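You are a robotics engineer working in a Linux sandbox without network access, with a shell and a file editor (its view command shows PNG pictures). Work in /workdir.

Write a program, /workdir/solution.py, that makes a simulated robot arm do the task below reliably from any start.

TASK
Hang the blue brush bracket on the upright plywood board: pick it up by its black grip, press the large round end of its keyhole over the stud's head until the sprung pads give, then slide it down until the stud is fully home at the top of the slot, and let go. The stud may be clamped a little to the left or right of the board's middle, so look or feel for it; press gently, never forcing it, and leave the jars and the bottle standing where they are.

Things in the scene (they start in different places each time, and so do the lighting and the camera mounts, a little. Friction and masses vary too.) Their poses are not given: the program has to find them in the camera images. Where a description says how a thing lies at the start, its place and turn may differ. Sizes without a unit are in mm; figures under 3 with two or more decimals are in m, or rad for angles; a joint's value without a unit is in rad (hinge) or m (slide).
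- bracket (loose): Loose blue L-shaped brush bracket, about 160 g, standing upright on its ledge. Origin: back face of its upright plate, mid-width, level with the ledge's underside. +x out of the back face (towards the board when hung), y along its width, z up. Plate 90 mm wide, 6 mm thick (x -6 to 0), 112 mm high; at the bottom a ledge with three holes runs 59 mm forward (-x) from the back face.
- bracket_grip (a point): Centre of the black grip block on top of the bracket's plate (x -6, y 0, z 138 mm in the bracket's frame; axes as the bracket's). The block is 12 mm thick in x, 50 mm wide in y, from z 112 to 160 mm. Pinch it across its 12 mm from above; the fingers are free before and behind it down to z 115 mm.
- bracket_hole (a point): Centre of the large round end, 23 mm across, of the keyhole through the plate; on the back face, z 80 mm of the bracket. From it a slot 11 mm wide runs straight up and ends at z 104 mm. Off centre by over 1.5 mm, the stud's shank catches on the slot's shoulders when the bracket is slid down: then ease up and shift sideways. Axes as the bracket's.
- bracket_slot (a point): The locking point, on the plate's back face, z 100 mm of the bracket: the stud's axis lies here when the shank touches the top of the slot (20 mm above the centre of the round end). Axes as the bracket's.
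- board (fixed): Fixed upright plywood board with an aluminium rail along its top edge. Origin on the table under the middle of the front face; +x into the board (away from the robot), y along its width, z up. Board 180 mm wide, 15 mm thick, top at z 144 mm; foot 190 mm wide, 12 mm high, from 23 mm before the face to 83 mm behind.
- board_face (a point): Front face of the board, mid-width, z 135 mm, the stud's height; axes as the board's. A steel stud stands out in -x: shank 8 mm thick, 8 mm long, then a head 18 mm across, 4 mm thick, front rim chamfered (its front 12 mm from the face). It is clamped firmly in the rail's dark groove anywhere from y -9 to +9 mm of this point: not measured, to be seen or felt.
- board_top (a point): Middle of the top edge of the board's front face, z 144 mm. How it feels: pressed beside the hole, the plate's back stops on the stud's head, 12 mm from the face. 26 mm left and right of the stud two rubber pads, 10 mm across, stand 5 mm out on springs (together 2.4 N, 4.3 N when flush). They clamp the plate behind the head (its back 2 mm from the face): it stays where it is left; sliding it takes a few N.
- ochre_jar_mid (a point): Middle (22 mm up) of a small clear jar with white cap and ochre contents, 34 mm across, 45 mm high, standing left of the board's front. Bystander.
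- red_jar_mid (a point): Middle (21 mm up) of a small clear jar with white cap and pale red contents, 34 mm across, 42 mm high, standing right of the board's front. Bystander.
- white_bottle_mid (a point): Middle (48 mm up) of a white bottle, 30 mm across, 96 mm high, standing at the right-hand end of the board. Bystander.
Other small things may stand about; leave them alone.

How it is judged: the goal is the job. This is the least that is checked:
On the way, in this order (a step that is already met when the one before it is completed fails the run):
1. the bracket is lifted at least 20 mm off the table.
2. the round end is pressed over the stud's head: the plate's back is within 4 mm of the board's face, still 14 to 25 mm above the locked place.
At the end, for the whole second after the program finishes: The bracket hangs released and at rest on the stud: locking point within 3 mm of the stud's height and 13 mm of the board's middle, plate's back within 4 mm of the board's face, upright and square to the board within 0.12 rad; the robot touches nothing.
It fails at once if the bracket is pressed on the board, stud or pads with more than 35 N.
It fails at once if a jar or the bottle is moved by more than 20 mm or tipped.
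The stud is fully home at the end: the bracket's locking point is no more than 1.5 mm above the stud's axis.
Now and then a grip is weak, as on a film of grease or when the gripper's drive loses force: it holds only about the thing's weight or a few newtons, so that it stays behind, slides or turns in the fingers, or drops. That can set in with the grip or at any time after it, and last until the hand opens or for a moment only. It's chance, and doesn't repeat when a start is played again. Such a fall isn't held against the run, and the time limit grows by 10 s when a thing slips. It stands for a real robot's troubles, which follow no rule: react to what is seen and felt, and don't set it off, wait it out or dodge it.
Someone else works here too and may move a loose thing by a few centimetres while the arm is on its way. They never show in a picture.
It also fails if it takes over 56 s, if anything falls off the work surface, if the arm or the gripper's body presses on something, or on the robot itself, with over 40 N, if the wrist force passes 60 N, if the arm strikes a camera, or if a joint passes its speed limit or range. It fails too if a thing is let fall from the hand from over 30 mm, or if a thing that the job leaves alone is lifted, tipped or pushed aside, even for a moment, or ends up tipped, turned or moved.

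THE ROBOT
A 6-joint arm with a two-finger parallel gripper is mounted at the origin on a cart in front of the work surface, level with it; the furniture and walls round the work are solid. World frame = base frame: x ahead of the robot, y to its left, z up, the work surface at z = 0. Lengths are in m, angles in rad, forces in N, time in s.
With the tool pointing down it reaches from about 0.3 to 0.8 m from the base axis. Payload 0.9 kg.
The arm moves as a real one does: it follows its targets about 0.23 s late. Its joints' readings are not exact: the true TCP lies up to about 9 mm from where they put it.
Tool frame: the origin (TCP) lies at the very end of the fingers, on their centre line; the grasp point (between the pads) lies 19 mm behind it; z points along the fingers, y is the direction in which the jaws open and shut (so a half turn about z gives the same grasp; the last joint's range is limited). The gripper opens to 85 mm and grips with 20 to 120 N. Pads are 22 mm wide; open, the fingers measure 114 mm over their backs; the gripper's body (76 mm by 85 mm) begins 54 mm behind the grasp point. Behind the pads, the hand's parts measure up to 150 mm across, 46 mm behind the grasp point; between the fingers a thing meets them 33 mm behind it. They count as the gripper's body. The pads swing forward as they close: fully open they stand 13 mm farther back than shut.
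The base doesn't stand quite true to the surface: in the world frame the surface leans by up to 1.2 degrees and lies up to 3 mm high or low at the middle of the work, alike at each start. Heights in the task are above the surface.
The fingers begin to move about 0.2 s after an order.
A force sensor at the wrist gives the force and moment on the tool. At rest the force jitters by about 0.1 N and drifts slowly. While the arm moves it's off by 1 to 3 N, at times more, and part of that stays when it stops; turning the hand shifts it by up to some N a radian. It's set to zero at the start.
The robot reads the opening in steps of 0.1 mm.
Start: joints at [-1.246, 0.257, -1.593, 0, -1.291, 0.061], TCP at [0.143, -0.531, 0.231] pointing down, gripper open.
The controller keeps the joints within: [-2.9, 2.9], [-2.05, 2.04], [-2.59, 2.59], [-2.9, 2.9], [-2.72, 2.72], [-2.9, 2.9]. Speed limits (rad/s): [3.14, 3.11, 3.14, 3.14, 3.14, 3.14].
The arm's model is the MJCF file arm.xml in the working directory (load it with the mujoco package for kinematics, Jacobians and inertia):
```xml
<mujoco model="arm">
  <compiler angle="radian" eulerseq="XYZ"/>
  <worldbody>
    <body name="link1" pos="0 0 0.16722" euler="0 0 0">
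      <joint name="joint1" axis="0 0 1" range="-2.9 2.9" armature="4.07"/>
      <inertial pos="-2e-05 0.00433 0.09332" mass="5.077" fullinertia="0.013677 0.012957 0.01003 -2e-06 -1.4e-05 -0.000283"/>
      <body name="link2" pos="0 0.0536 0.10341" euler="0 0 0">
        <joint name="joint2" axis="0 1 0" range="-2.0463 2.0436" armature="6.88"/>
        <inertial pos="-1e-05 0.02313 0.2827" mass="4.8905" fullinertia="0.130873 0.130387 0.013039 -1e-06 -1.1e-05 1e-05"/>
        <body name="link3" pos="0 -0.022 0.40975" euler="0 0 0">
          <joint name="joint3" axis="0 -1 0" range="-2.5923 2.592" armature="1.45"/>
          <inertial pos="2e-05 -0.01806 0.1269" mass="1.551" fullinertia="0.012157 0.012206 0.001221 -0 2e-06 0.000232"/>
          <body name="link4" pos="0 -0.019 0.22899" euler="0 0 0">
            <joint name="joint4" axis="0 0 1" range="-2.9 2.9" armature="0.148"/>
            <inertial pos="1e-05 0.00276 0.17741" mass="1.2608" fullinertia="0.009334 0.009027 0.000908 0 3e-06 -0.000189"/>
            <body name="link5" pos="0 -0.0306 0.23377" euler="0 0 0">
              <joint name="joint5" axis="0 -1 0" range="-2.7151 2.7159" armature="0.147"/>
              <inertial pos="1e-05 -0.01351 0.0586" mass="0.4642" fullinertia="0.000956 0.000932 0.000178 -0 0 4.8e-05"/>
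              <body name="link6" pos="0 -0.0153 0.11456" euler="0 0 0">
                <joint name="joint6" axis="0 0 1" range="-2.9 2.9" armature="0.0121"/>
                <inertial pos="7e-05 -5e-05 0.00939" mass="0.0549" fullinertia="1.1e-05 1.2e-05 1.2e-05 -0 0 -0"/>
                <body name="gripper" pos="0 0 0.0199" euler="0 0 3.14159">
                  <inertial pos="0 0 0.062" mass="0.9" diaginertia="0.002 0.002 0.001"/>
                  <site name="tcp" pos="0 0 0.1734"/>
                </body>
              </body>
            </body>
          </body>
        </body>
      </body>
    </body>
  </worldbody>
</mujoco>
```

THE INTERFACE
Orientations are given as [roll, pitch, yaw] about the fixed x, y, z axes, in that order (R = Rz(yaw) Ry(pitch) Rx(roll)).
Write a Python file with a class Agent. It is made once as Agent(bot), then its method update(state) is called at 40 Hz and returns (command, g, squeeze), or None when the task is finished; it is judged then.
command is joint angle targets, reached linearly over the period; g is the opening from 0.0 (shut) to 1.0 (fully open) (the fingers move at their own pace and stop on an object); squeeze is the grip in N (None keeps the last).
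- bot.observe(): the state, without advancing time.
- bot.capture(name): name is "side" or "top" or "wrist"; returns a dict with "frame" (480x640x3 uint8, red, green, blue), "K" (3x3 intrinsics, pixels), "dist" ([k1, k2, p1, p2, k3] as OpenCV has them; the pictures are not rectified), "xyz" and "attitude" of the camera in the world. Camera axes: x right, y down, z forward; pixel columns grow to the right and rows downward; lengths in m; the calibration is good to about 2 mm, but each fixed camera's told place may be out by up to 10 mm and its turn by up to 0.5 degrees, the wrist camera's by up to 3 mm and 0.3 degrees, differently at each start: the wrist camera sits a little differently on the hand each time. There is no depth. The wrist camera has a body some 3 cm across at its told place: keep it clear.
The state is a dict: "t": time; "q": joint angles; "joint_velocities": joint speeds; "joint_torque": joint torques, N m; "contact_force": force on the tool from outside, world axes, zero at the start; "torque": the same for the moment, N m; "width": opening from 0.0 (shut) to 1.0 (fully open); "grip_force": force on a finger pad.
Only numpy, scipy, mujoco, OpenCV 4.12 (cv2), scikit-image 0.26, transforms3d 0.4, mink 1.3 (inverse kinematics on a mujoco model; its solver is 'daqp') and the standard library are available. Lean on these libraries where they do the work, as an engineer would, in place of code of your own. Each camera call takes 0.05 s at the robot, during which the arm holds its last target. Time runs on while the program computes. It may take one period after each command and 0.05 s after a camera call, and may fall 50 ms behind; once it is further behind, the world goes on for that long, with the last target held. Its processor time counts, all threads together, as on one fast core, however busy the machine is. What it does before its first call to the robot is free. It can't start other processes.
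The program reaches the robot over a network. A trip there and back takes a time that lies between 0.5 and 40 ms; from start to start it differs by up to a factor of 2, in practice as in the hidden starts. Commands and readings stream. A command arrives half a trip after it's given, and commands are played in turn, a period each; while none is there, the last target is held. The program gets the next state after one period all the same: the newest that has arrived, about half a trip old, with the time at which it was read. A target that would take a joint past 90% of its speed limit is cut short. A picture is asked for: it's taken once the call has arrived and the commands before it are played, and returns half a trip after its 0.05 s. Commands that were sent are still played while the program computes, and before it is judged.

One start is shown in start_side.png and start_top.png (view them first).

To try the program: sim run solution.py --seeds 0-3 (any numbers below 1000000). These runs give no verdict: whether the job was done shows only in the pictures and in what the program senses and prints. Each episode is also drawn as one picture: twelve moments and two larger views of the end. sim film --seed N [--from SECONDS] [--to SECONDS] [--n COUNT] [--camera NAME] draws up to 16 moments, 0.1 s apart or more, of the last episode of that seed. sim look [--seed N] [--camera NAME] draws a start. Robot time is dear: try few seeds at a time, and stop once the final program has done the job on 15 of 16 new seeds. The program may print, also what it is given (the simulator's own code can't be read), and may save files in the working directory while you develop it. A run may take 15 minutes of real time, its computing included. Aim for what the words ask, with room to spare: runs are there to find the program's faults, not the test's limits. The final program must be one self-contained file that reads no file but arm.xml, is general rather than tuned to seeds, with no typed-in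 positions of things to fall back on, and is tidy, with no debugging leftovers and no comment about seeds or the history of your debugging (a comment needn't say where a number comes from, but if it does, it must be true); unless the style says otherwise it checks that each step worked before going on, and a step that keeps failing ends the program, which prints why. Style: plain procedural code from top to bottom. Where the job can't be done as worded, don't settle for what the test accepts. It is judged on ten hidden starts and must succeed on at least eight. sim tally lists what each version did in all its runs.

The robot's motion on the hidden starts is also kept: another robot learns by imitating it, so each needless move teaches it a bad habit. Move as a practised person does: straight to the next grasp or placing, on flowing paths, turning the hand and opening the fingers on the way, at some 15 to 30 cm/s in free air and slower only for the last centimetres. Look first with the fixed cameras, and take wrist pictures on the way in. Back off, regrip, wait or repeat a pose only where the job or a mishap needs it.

```bash
cd /workdir; ls -la; cat arm.xml | head -5; sim --help; nproc; python --version
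```

View /workdir/start_side.png

View /workdir/start_top.png

```text
total 880
drwxr-xr-x  3 agent agent   4096 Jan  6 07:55 .
drwxr-xr-x 23 root  root    4096 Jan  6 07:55 ..
-rw-r--r--  1 agent agent   2078 Jan  1  1970 arm.xml
drwxr-xr-x  2 agent agent   4096 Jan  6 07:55 pics
-rw-r--r--  1 agent agent 404718 Jan  1  1970 start_side.png
-rw-r--r--  1 agent agent 475779 Jan  1  1970 start_top.png
<mujoco model="arm">
  <compiler angle="radian" eulerseq="XYZ"/>
  <worldbody>
    <body name="link1" pos="0 0 0.16722" euler="0 0 0">
      <joint name="joint1" axis="0 0 1" range="-2.9 2.9" armature="4.07"/>
usage: sim [-h] {run,look,film,tally} ...

positional arguments:
  {run,look,film,tally}

options:
  -h, --help            show this help message and exit
4
Python 3.13.15
```

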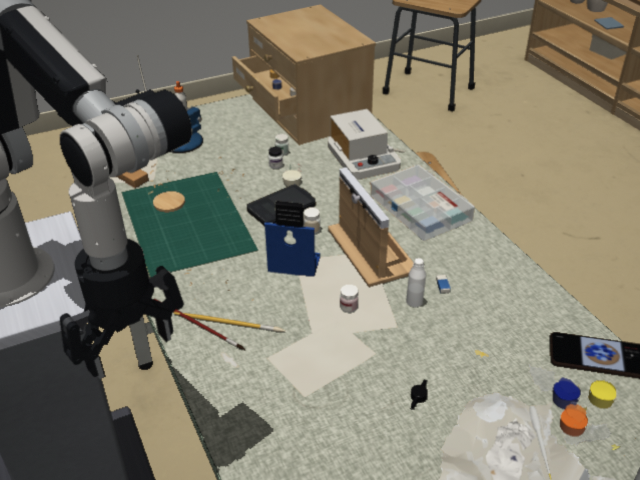

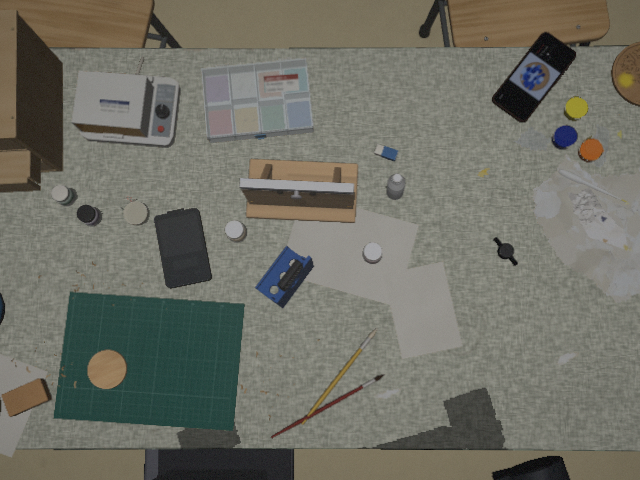

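```bash
cd /workdir; for c in run look film tally; do sim $c --help; done; ls pics; sim tally
```

```text
usage: sim run [-h] [--seeds SEEDS] [--film] program

positional arguments:
  program

options:
  -h, --help     show this help message and exit
  --seeds SEEDS
  --film
usage: sim look [-h] [--seed SEED] [--camera CAMERA]

options:
  -h, --help       show this help message and exit
  --seed SEED
  --camera CAMERA
usage: sim film [-h] [--seed SEED] [--from START] [--to STOP] [--n N]
                [--camera CAMERA]

options:
  -h, --help       show this help message and exit
  --seed SEED
  --from START
  --to STOP
  --n N
  --camera CAMERA
usage: sim tally [-h] [program]

positional arguments:
  program

options:
  -h, --help  show this help message and exit
no runs yet
```

```bash
cd /workdir; for s in 1 2 3 4 5 6; do sim look --seed $s --camera top; sim look --seed $s --camera side; done; sim look --seed 1 --camera wrist; ls pics
```

```text
picture: /workdir/pics/look_1.png
picture: /workdir/pics/look_2.png
picture: /workdir/pics/look_3.png
picture: /workdir/pics/look_4.png
picture: /workdir/pics/look_5.png
picture: /workdir/pics/look_6.png
picture: /workdir/pics/look_7.png
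picture: /workdir/pics/look_8.png
picture: /workdir/pics/look_9.png
picture: /workdir/pics/look_10.png
picture: /workdir/pics/look_11.png
picture: /workdir/pics/look_12.png
picture: /workdir/pics/look_13.png
look_1.png
look_10.png
look_11.png
look_12.png
look_13.png
look_2.png
look_3.png
look_4.png
look_5.png
look_6.png
look_7.png
look_8.png
look_9.png
```

```bash
cd /workdir; python -c "
import cv2,numpy as np
im=[cv2.imread(f'pics/look_{i}.png') for i in range(1,14)]
print([i.shape for i in im])
cv2.imwrite('/tmp/top.png',np.vstack([np.hstack(im[0:12:2][:3]),np.hstack(im[0:12:2][3:])]))
cv2.imwrite('/tmp/side.png',np.vstack([np.hstack(im[1:12:2][:3]),np.hstack(im[1:12:2][3:])]))
"
```

View /tmp/top.png

View /tmp/side.png

View /workdir/pics/look_13.png

```text
[(480, 640, 3), (480, 640, 3), (480, 640, 3), (480, 640, 3), (480, 640, 3), (480, 640, 3), (480, 640, 3), (480, 640, 3), (480, 640, 3), (480, 640, 3), (480, 640, 3), (480, 640, 3), (480, 640, 3)]
```

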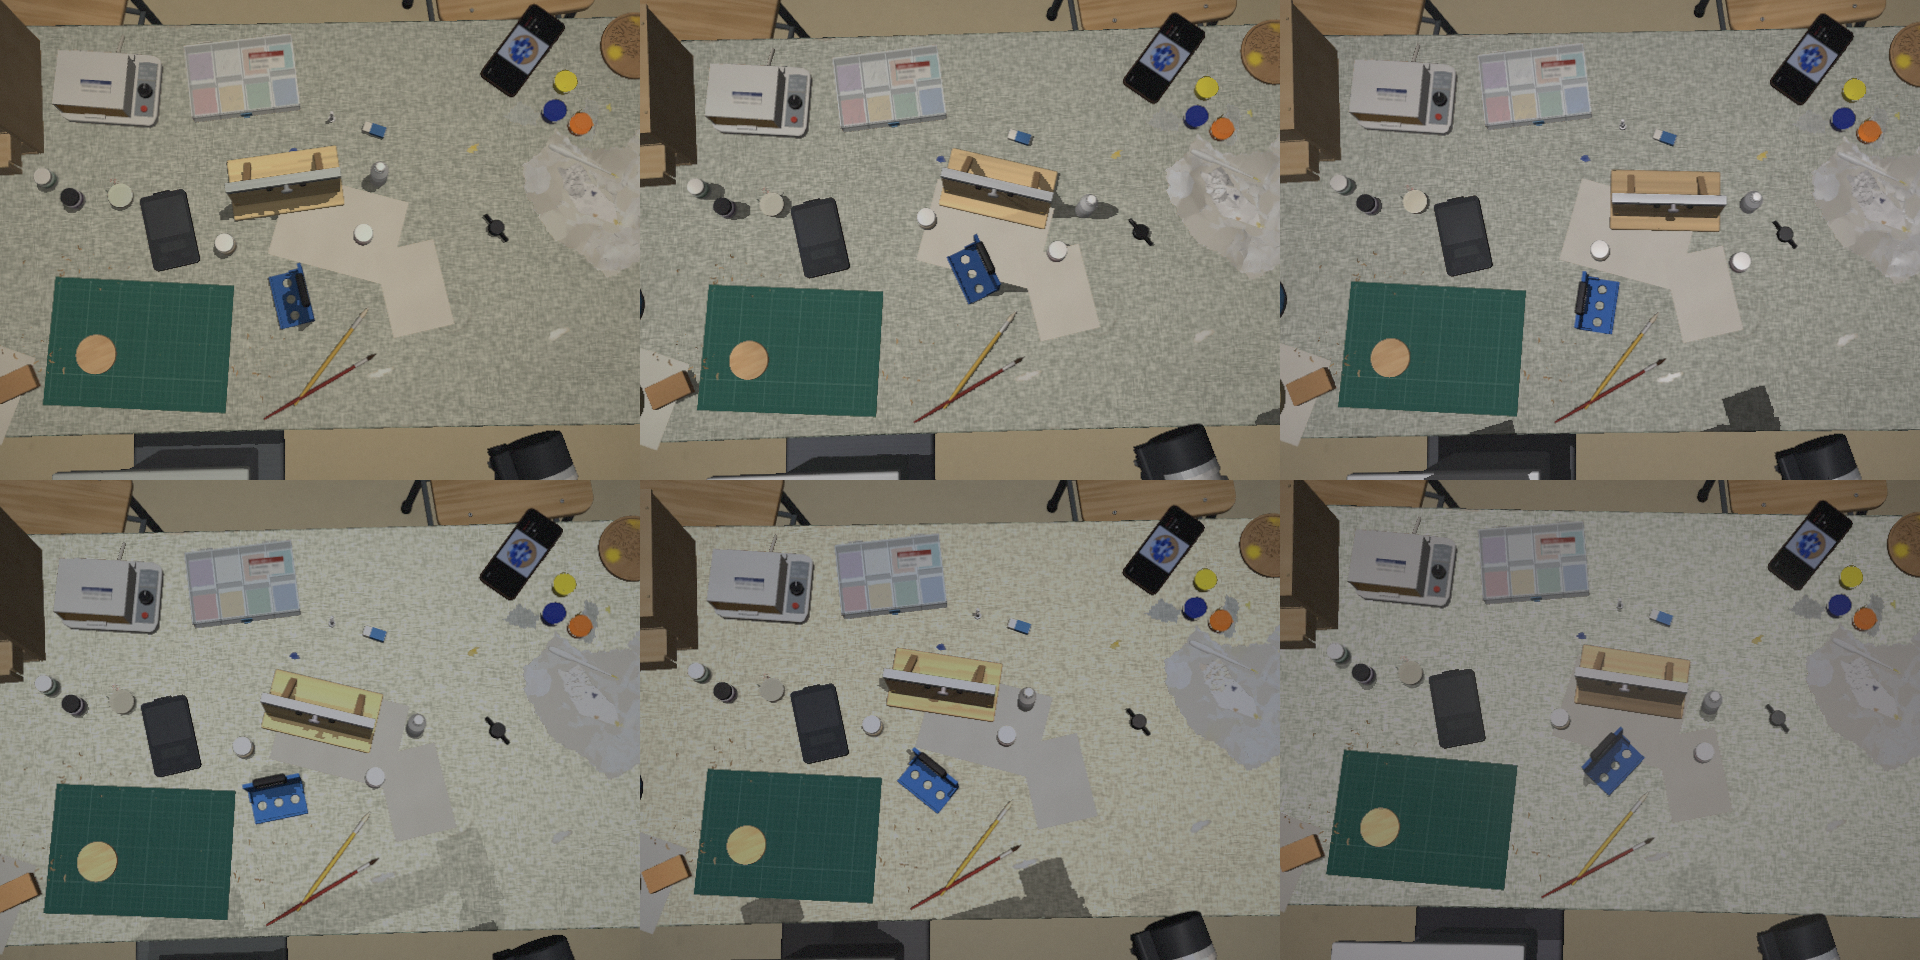

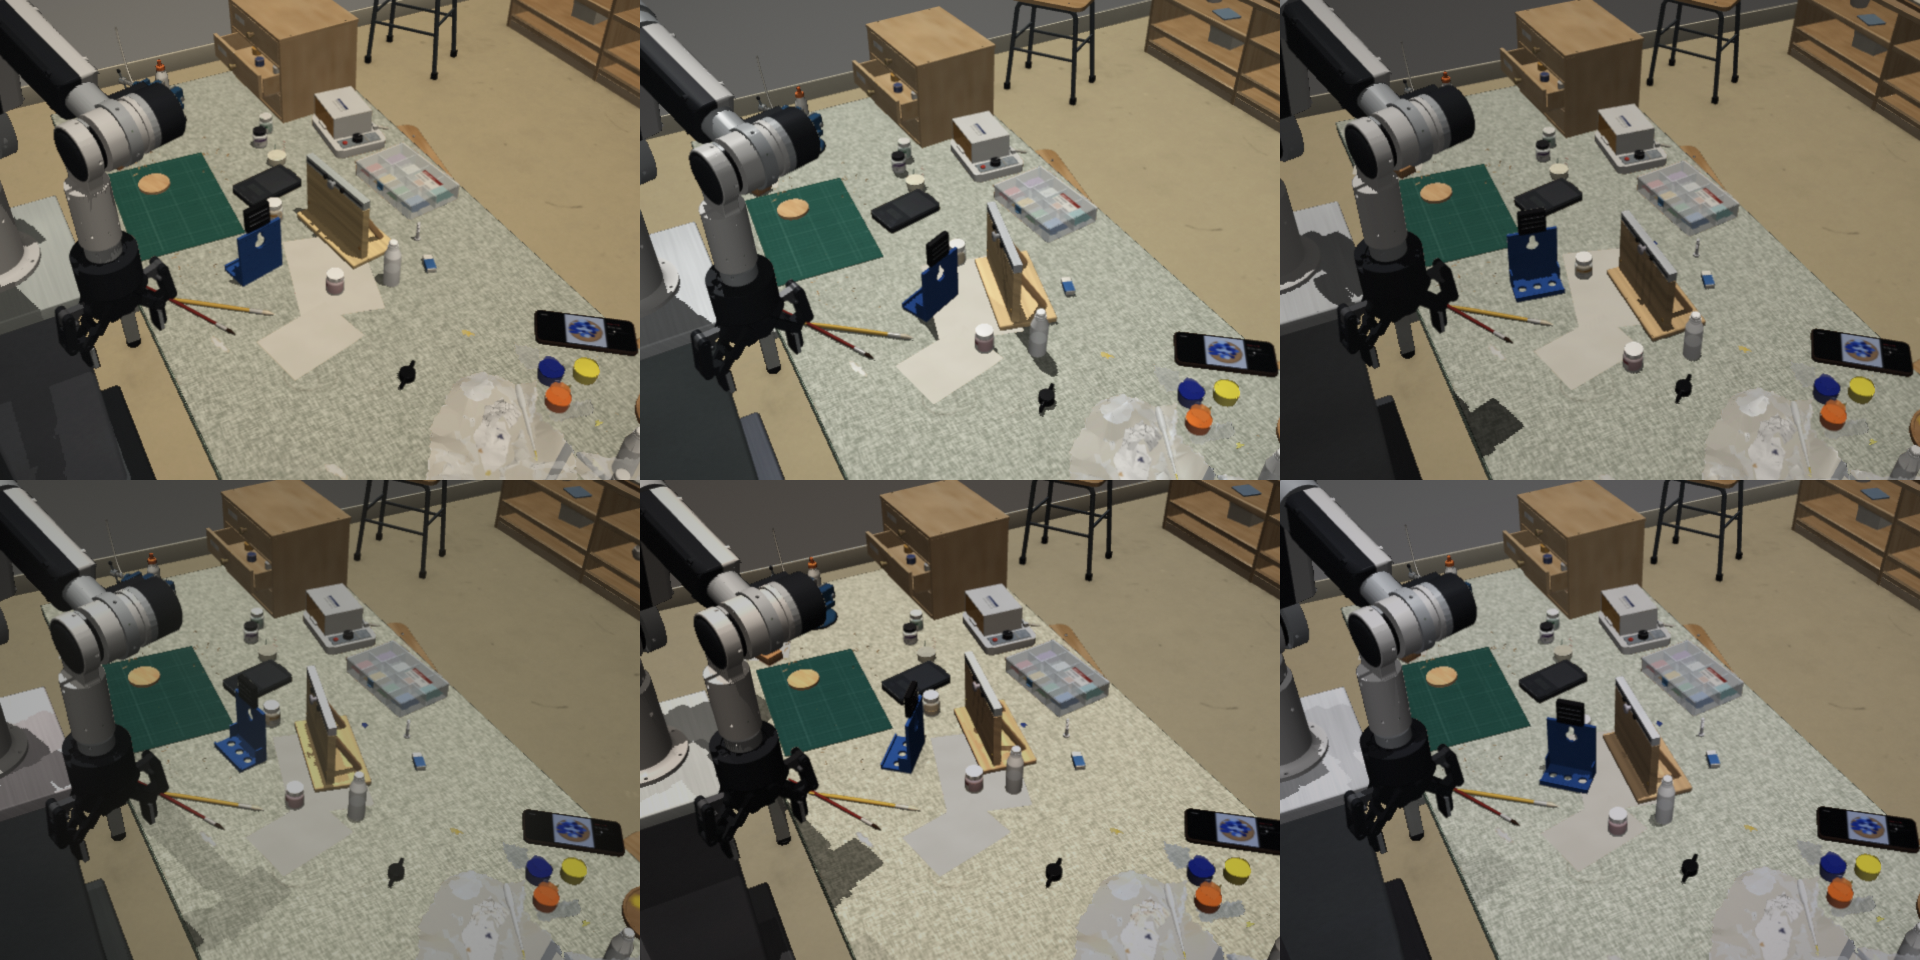

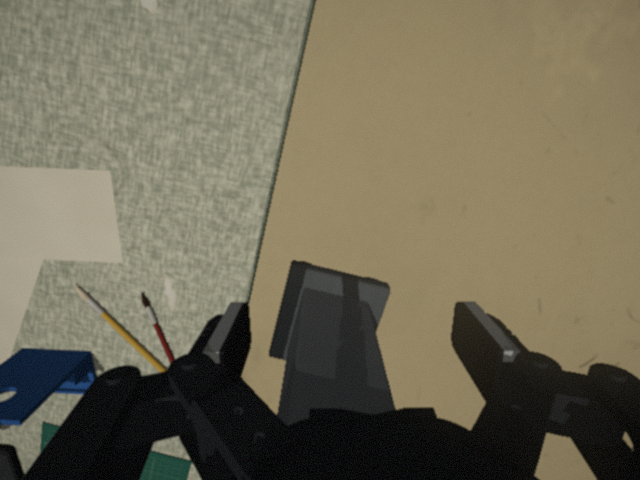

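```bash
cd /workdir; mkdir -p dev data; cat > dev/grab.py <<'E'
import numpy as np, pickle, os, glob
class Agent:
    def __init__(s,bot):
        s.bot=bot
        d={n:bot.capture(n) for n in ('top','side','wrist')}
        d['state']=bot.observe()
        k=len(glob.glob('/workdir/data/start_*.pkl'))
        import time
        pickle.dump(d,open(f'/workdir/data/start_{k:02d}_{int(d["top"]["frame"].sum())%10000}.pkl','wb'))
        np.set_printoptions(precision=4,suppress=True)
        for n in ('top','side','wrist'):
            print(n,{a:b for a,b in d[n].items() if a!='frame'})
        print(d['state'])
    def update(s,st):
        return None
E
time sim run dev/grab.py --seeds 0-1; ls data
```

```text
seed 0: ran (1.49 s)
  peaks (forces smoothed over 0.04 s; joint_speed as a share of its limit): {'wrist_N': 0.07, 'joint_speed': 0.0}
  printed:
    top {'K': array([[831.1829,   0.    , 336.8394],
           [  0.    , 831.1829, 241.6178],
           [  0.    ,   0.    ,   1.    ]]), 'dist': array([0.0596, 0.    , 0.    , 0.    , 0.    ]), 'xyz': array([ 0.3407, -0.2756,  1.4117]), 'attitude': array([-2.9909, -0.0081, -1.571 ])}
    side {'K': array([[760.8138,   0.    , 318.0728],
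           [  0.    , 760.8138, 240.1698],
           [  0.    ,   0.    ,   1.    ]]), 'dist': array([0.0301, 0.    , 0.    , 0.    , 0.    ]), 'xyz': array([ 0.0506, -1.2094,  0.9418]), 'attitude': array([-2.2603,  0.0162, -0.4916])}
    wrist {'K': array([[344.8841,   0.    , 322.9971],
           [  0.    , 344.8841, 239.3772],
           [  0.    ,   0.    ,   1.    ]]), 'dist': array([-0.0299,  0.    ,  0.    ,  0.    ,  0.    ]), 'xyz': array([ 0.1767, -0.5968,  0.3728]), 'attitude': array([ 2.8479, -0.0001, -2.8781])}
    {'t': 0.1833, 'q': array([-1.2464,  0.2577, -1.594 ,  0.0001, -1.2911,  0.0606]), 'joint_velocities': array([ 0.0013,  0.0008, -0.0021,  0.001 ,  0.0031,  0.0025]), 'joint_torque': array([  0.0216, -20.8746,  17.3286,  -0.5775,  -0.0386,  -0.0089]), 'contact_force': array([0.0734, 0.095 , 0.0088]), 'torque': array([ 0.0021,  0.0009, -0.0014]), 'grip_force': 0.0, 'width': 1.0000819672131147}
seed 1: ran (1.48 s)
  peaks (forces smoothed over 0.04 s; joint_speed as a share of its limit): {'wrist_N': 0.07, 'joint_speed': 0.0}
  printed:
    top {'K': array([[831.1829,   0.    , 336.8394],
           [  0.    , 831.1829, 241.6178],
           [  0.    ,   0.    ,   1.    ]]), 'dist': array([0.0596, 0.    , 0.    , 0.    , 0.    ]), 'xyz': array([ 0.3356, -0.2849,  1.4041]), 'attitude': array([-3.015 , -0.0079, -1.5898])}
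    side {'K': array([[760.8138,   0.    , 318.0728],
           [  0.    , 760.8138, 240.1698],
           [  0.    ,   0.    ,   1.    ]]), 'dist': array([0.0301, 0.    , 0.    , 0.    , 0.    ]), 'xyz': array([ 0.0682, -1.2046,  0.9655]), 'attitude': array([-2.2944,  0.0032, -0.4769])}
    wrist {'K': array([[344.8841,   0.    , 322.9971],
           [  0.    , 344.8841, 239.3772],
           [  0.    ,   0.    ,   1.    ]]), 'dist': array([-0.0299,  0.    ,  0.    ,  0.    ,  0.    ]), 'xyz': array([ 0.1767, -0.5968,  0.3728]), 'attitude': array([ 2.8479, -0.0001, -2.8781])}
    {'t': 0.1833, 'q': array([-1.2464,  0.2577, -1.5939,  0.0001, -1.2911,  0.0606]), 'joint_velocities': array([-0.0028, -0.0027,  0.0023, -0.001 ,  0.0022,  0.0014]), 'joint_torque': array([  0.0042, -20.8618,  17.3385,  -0.561 ,  -0.0341,  -0.0081]), 'contact_force': array([0.0442, 0.0571, 0.0571]), 'torque': array([-0.004 , -0.0017, -0.0002]), 'grip_force': 0.0, 'width': 1.0000819672131147}
2 run
start_00_1839.pkl
start_01_9767.pkl

real	0m3.143s
user	0m0.021s
sys	0m0.004s
```

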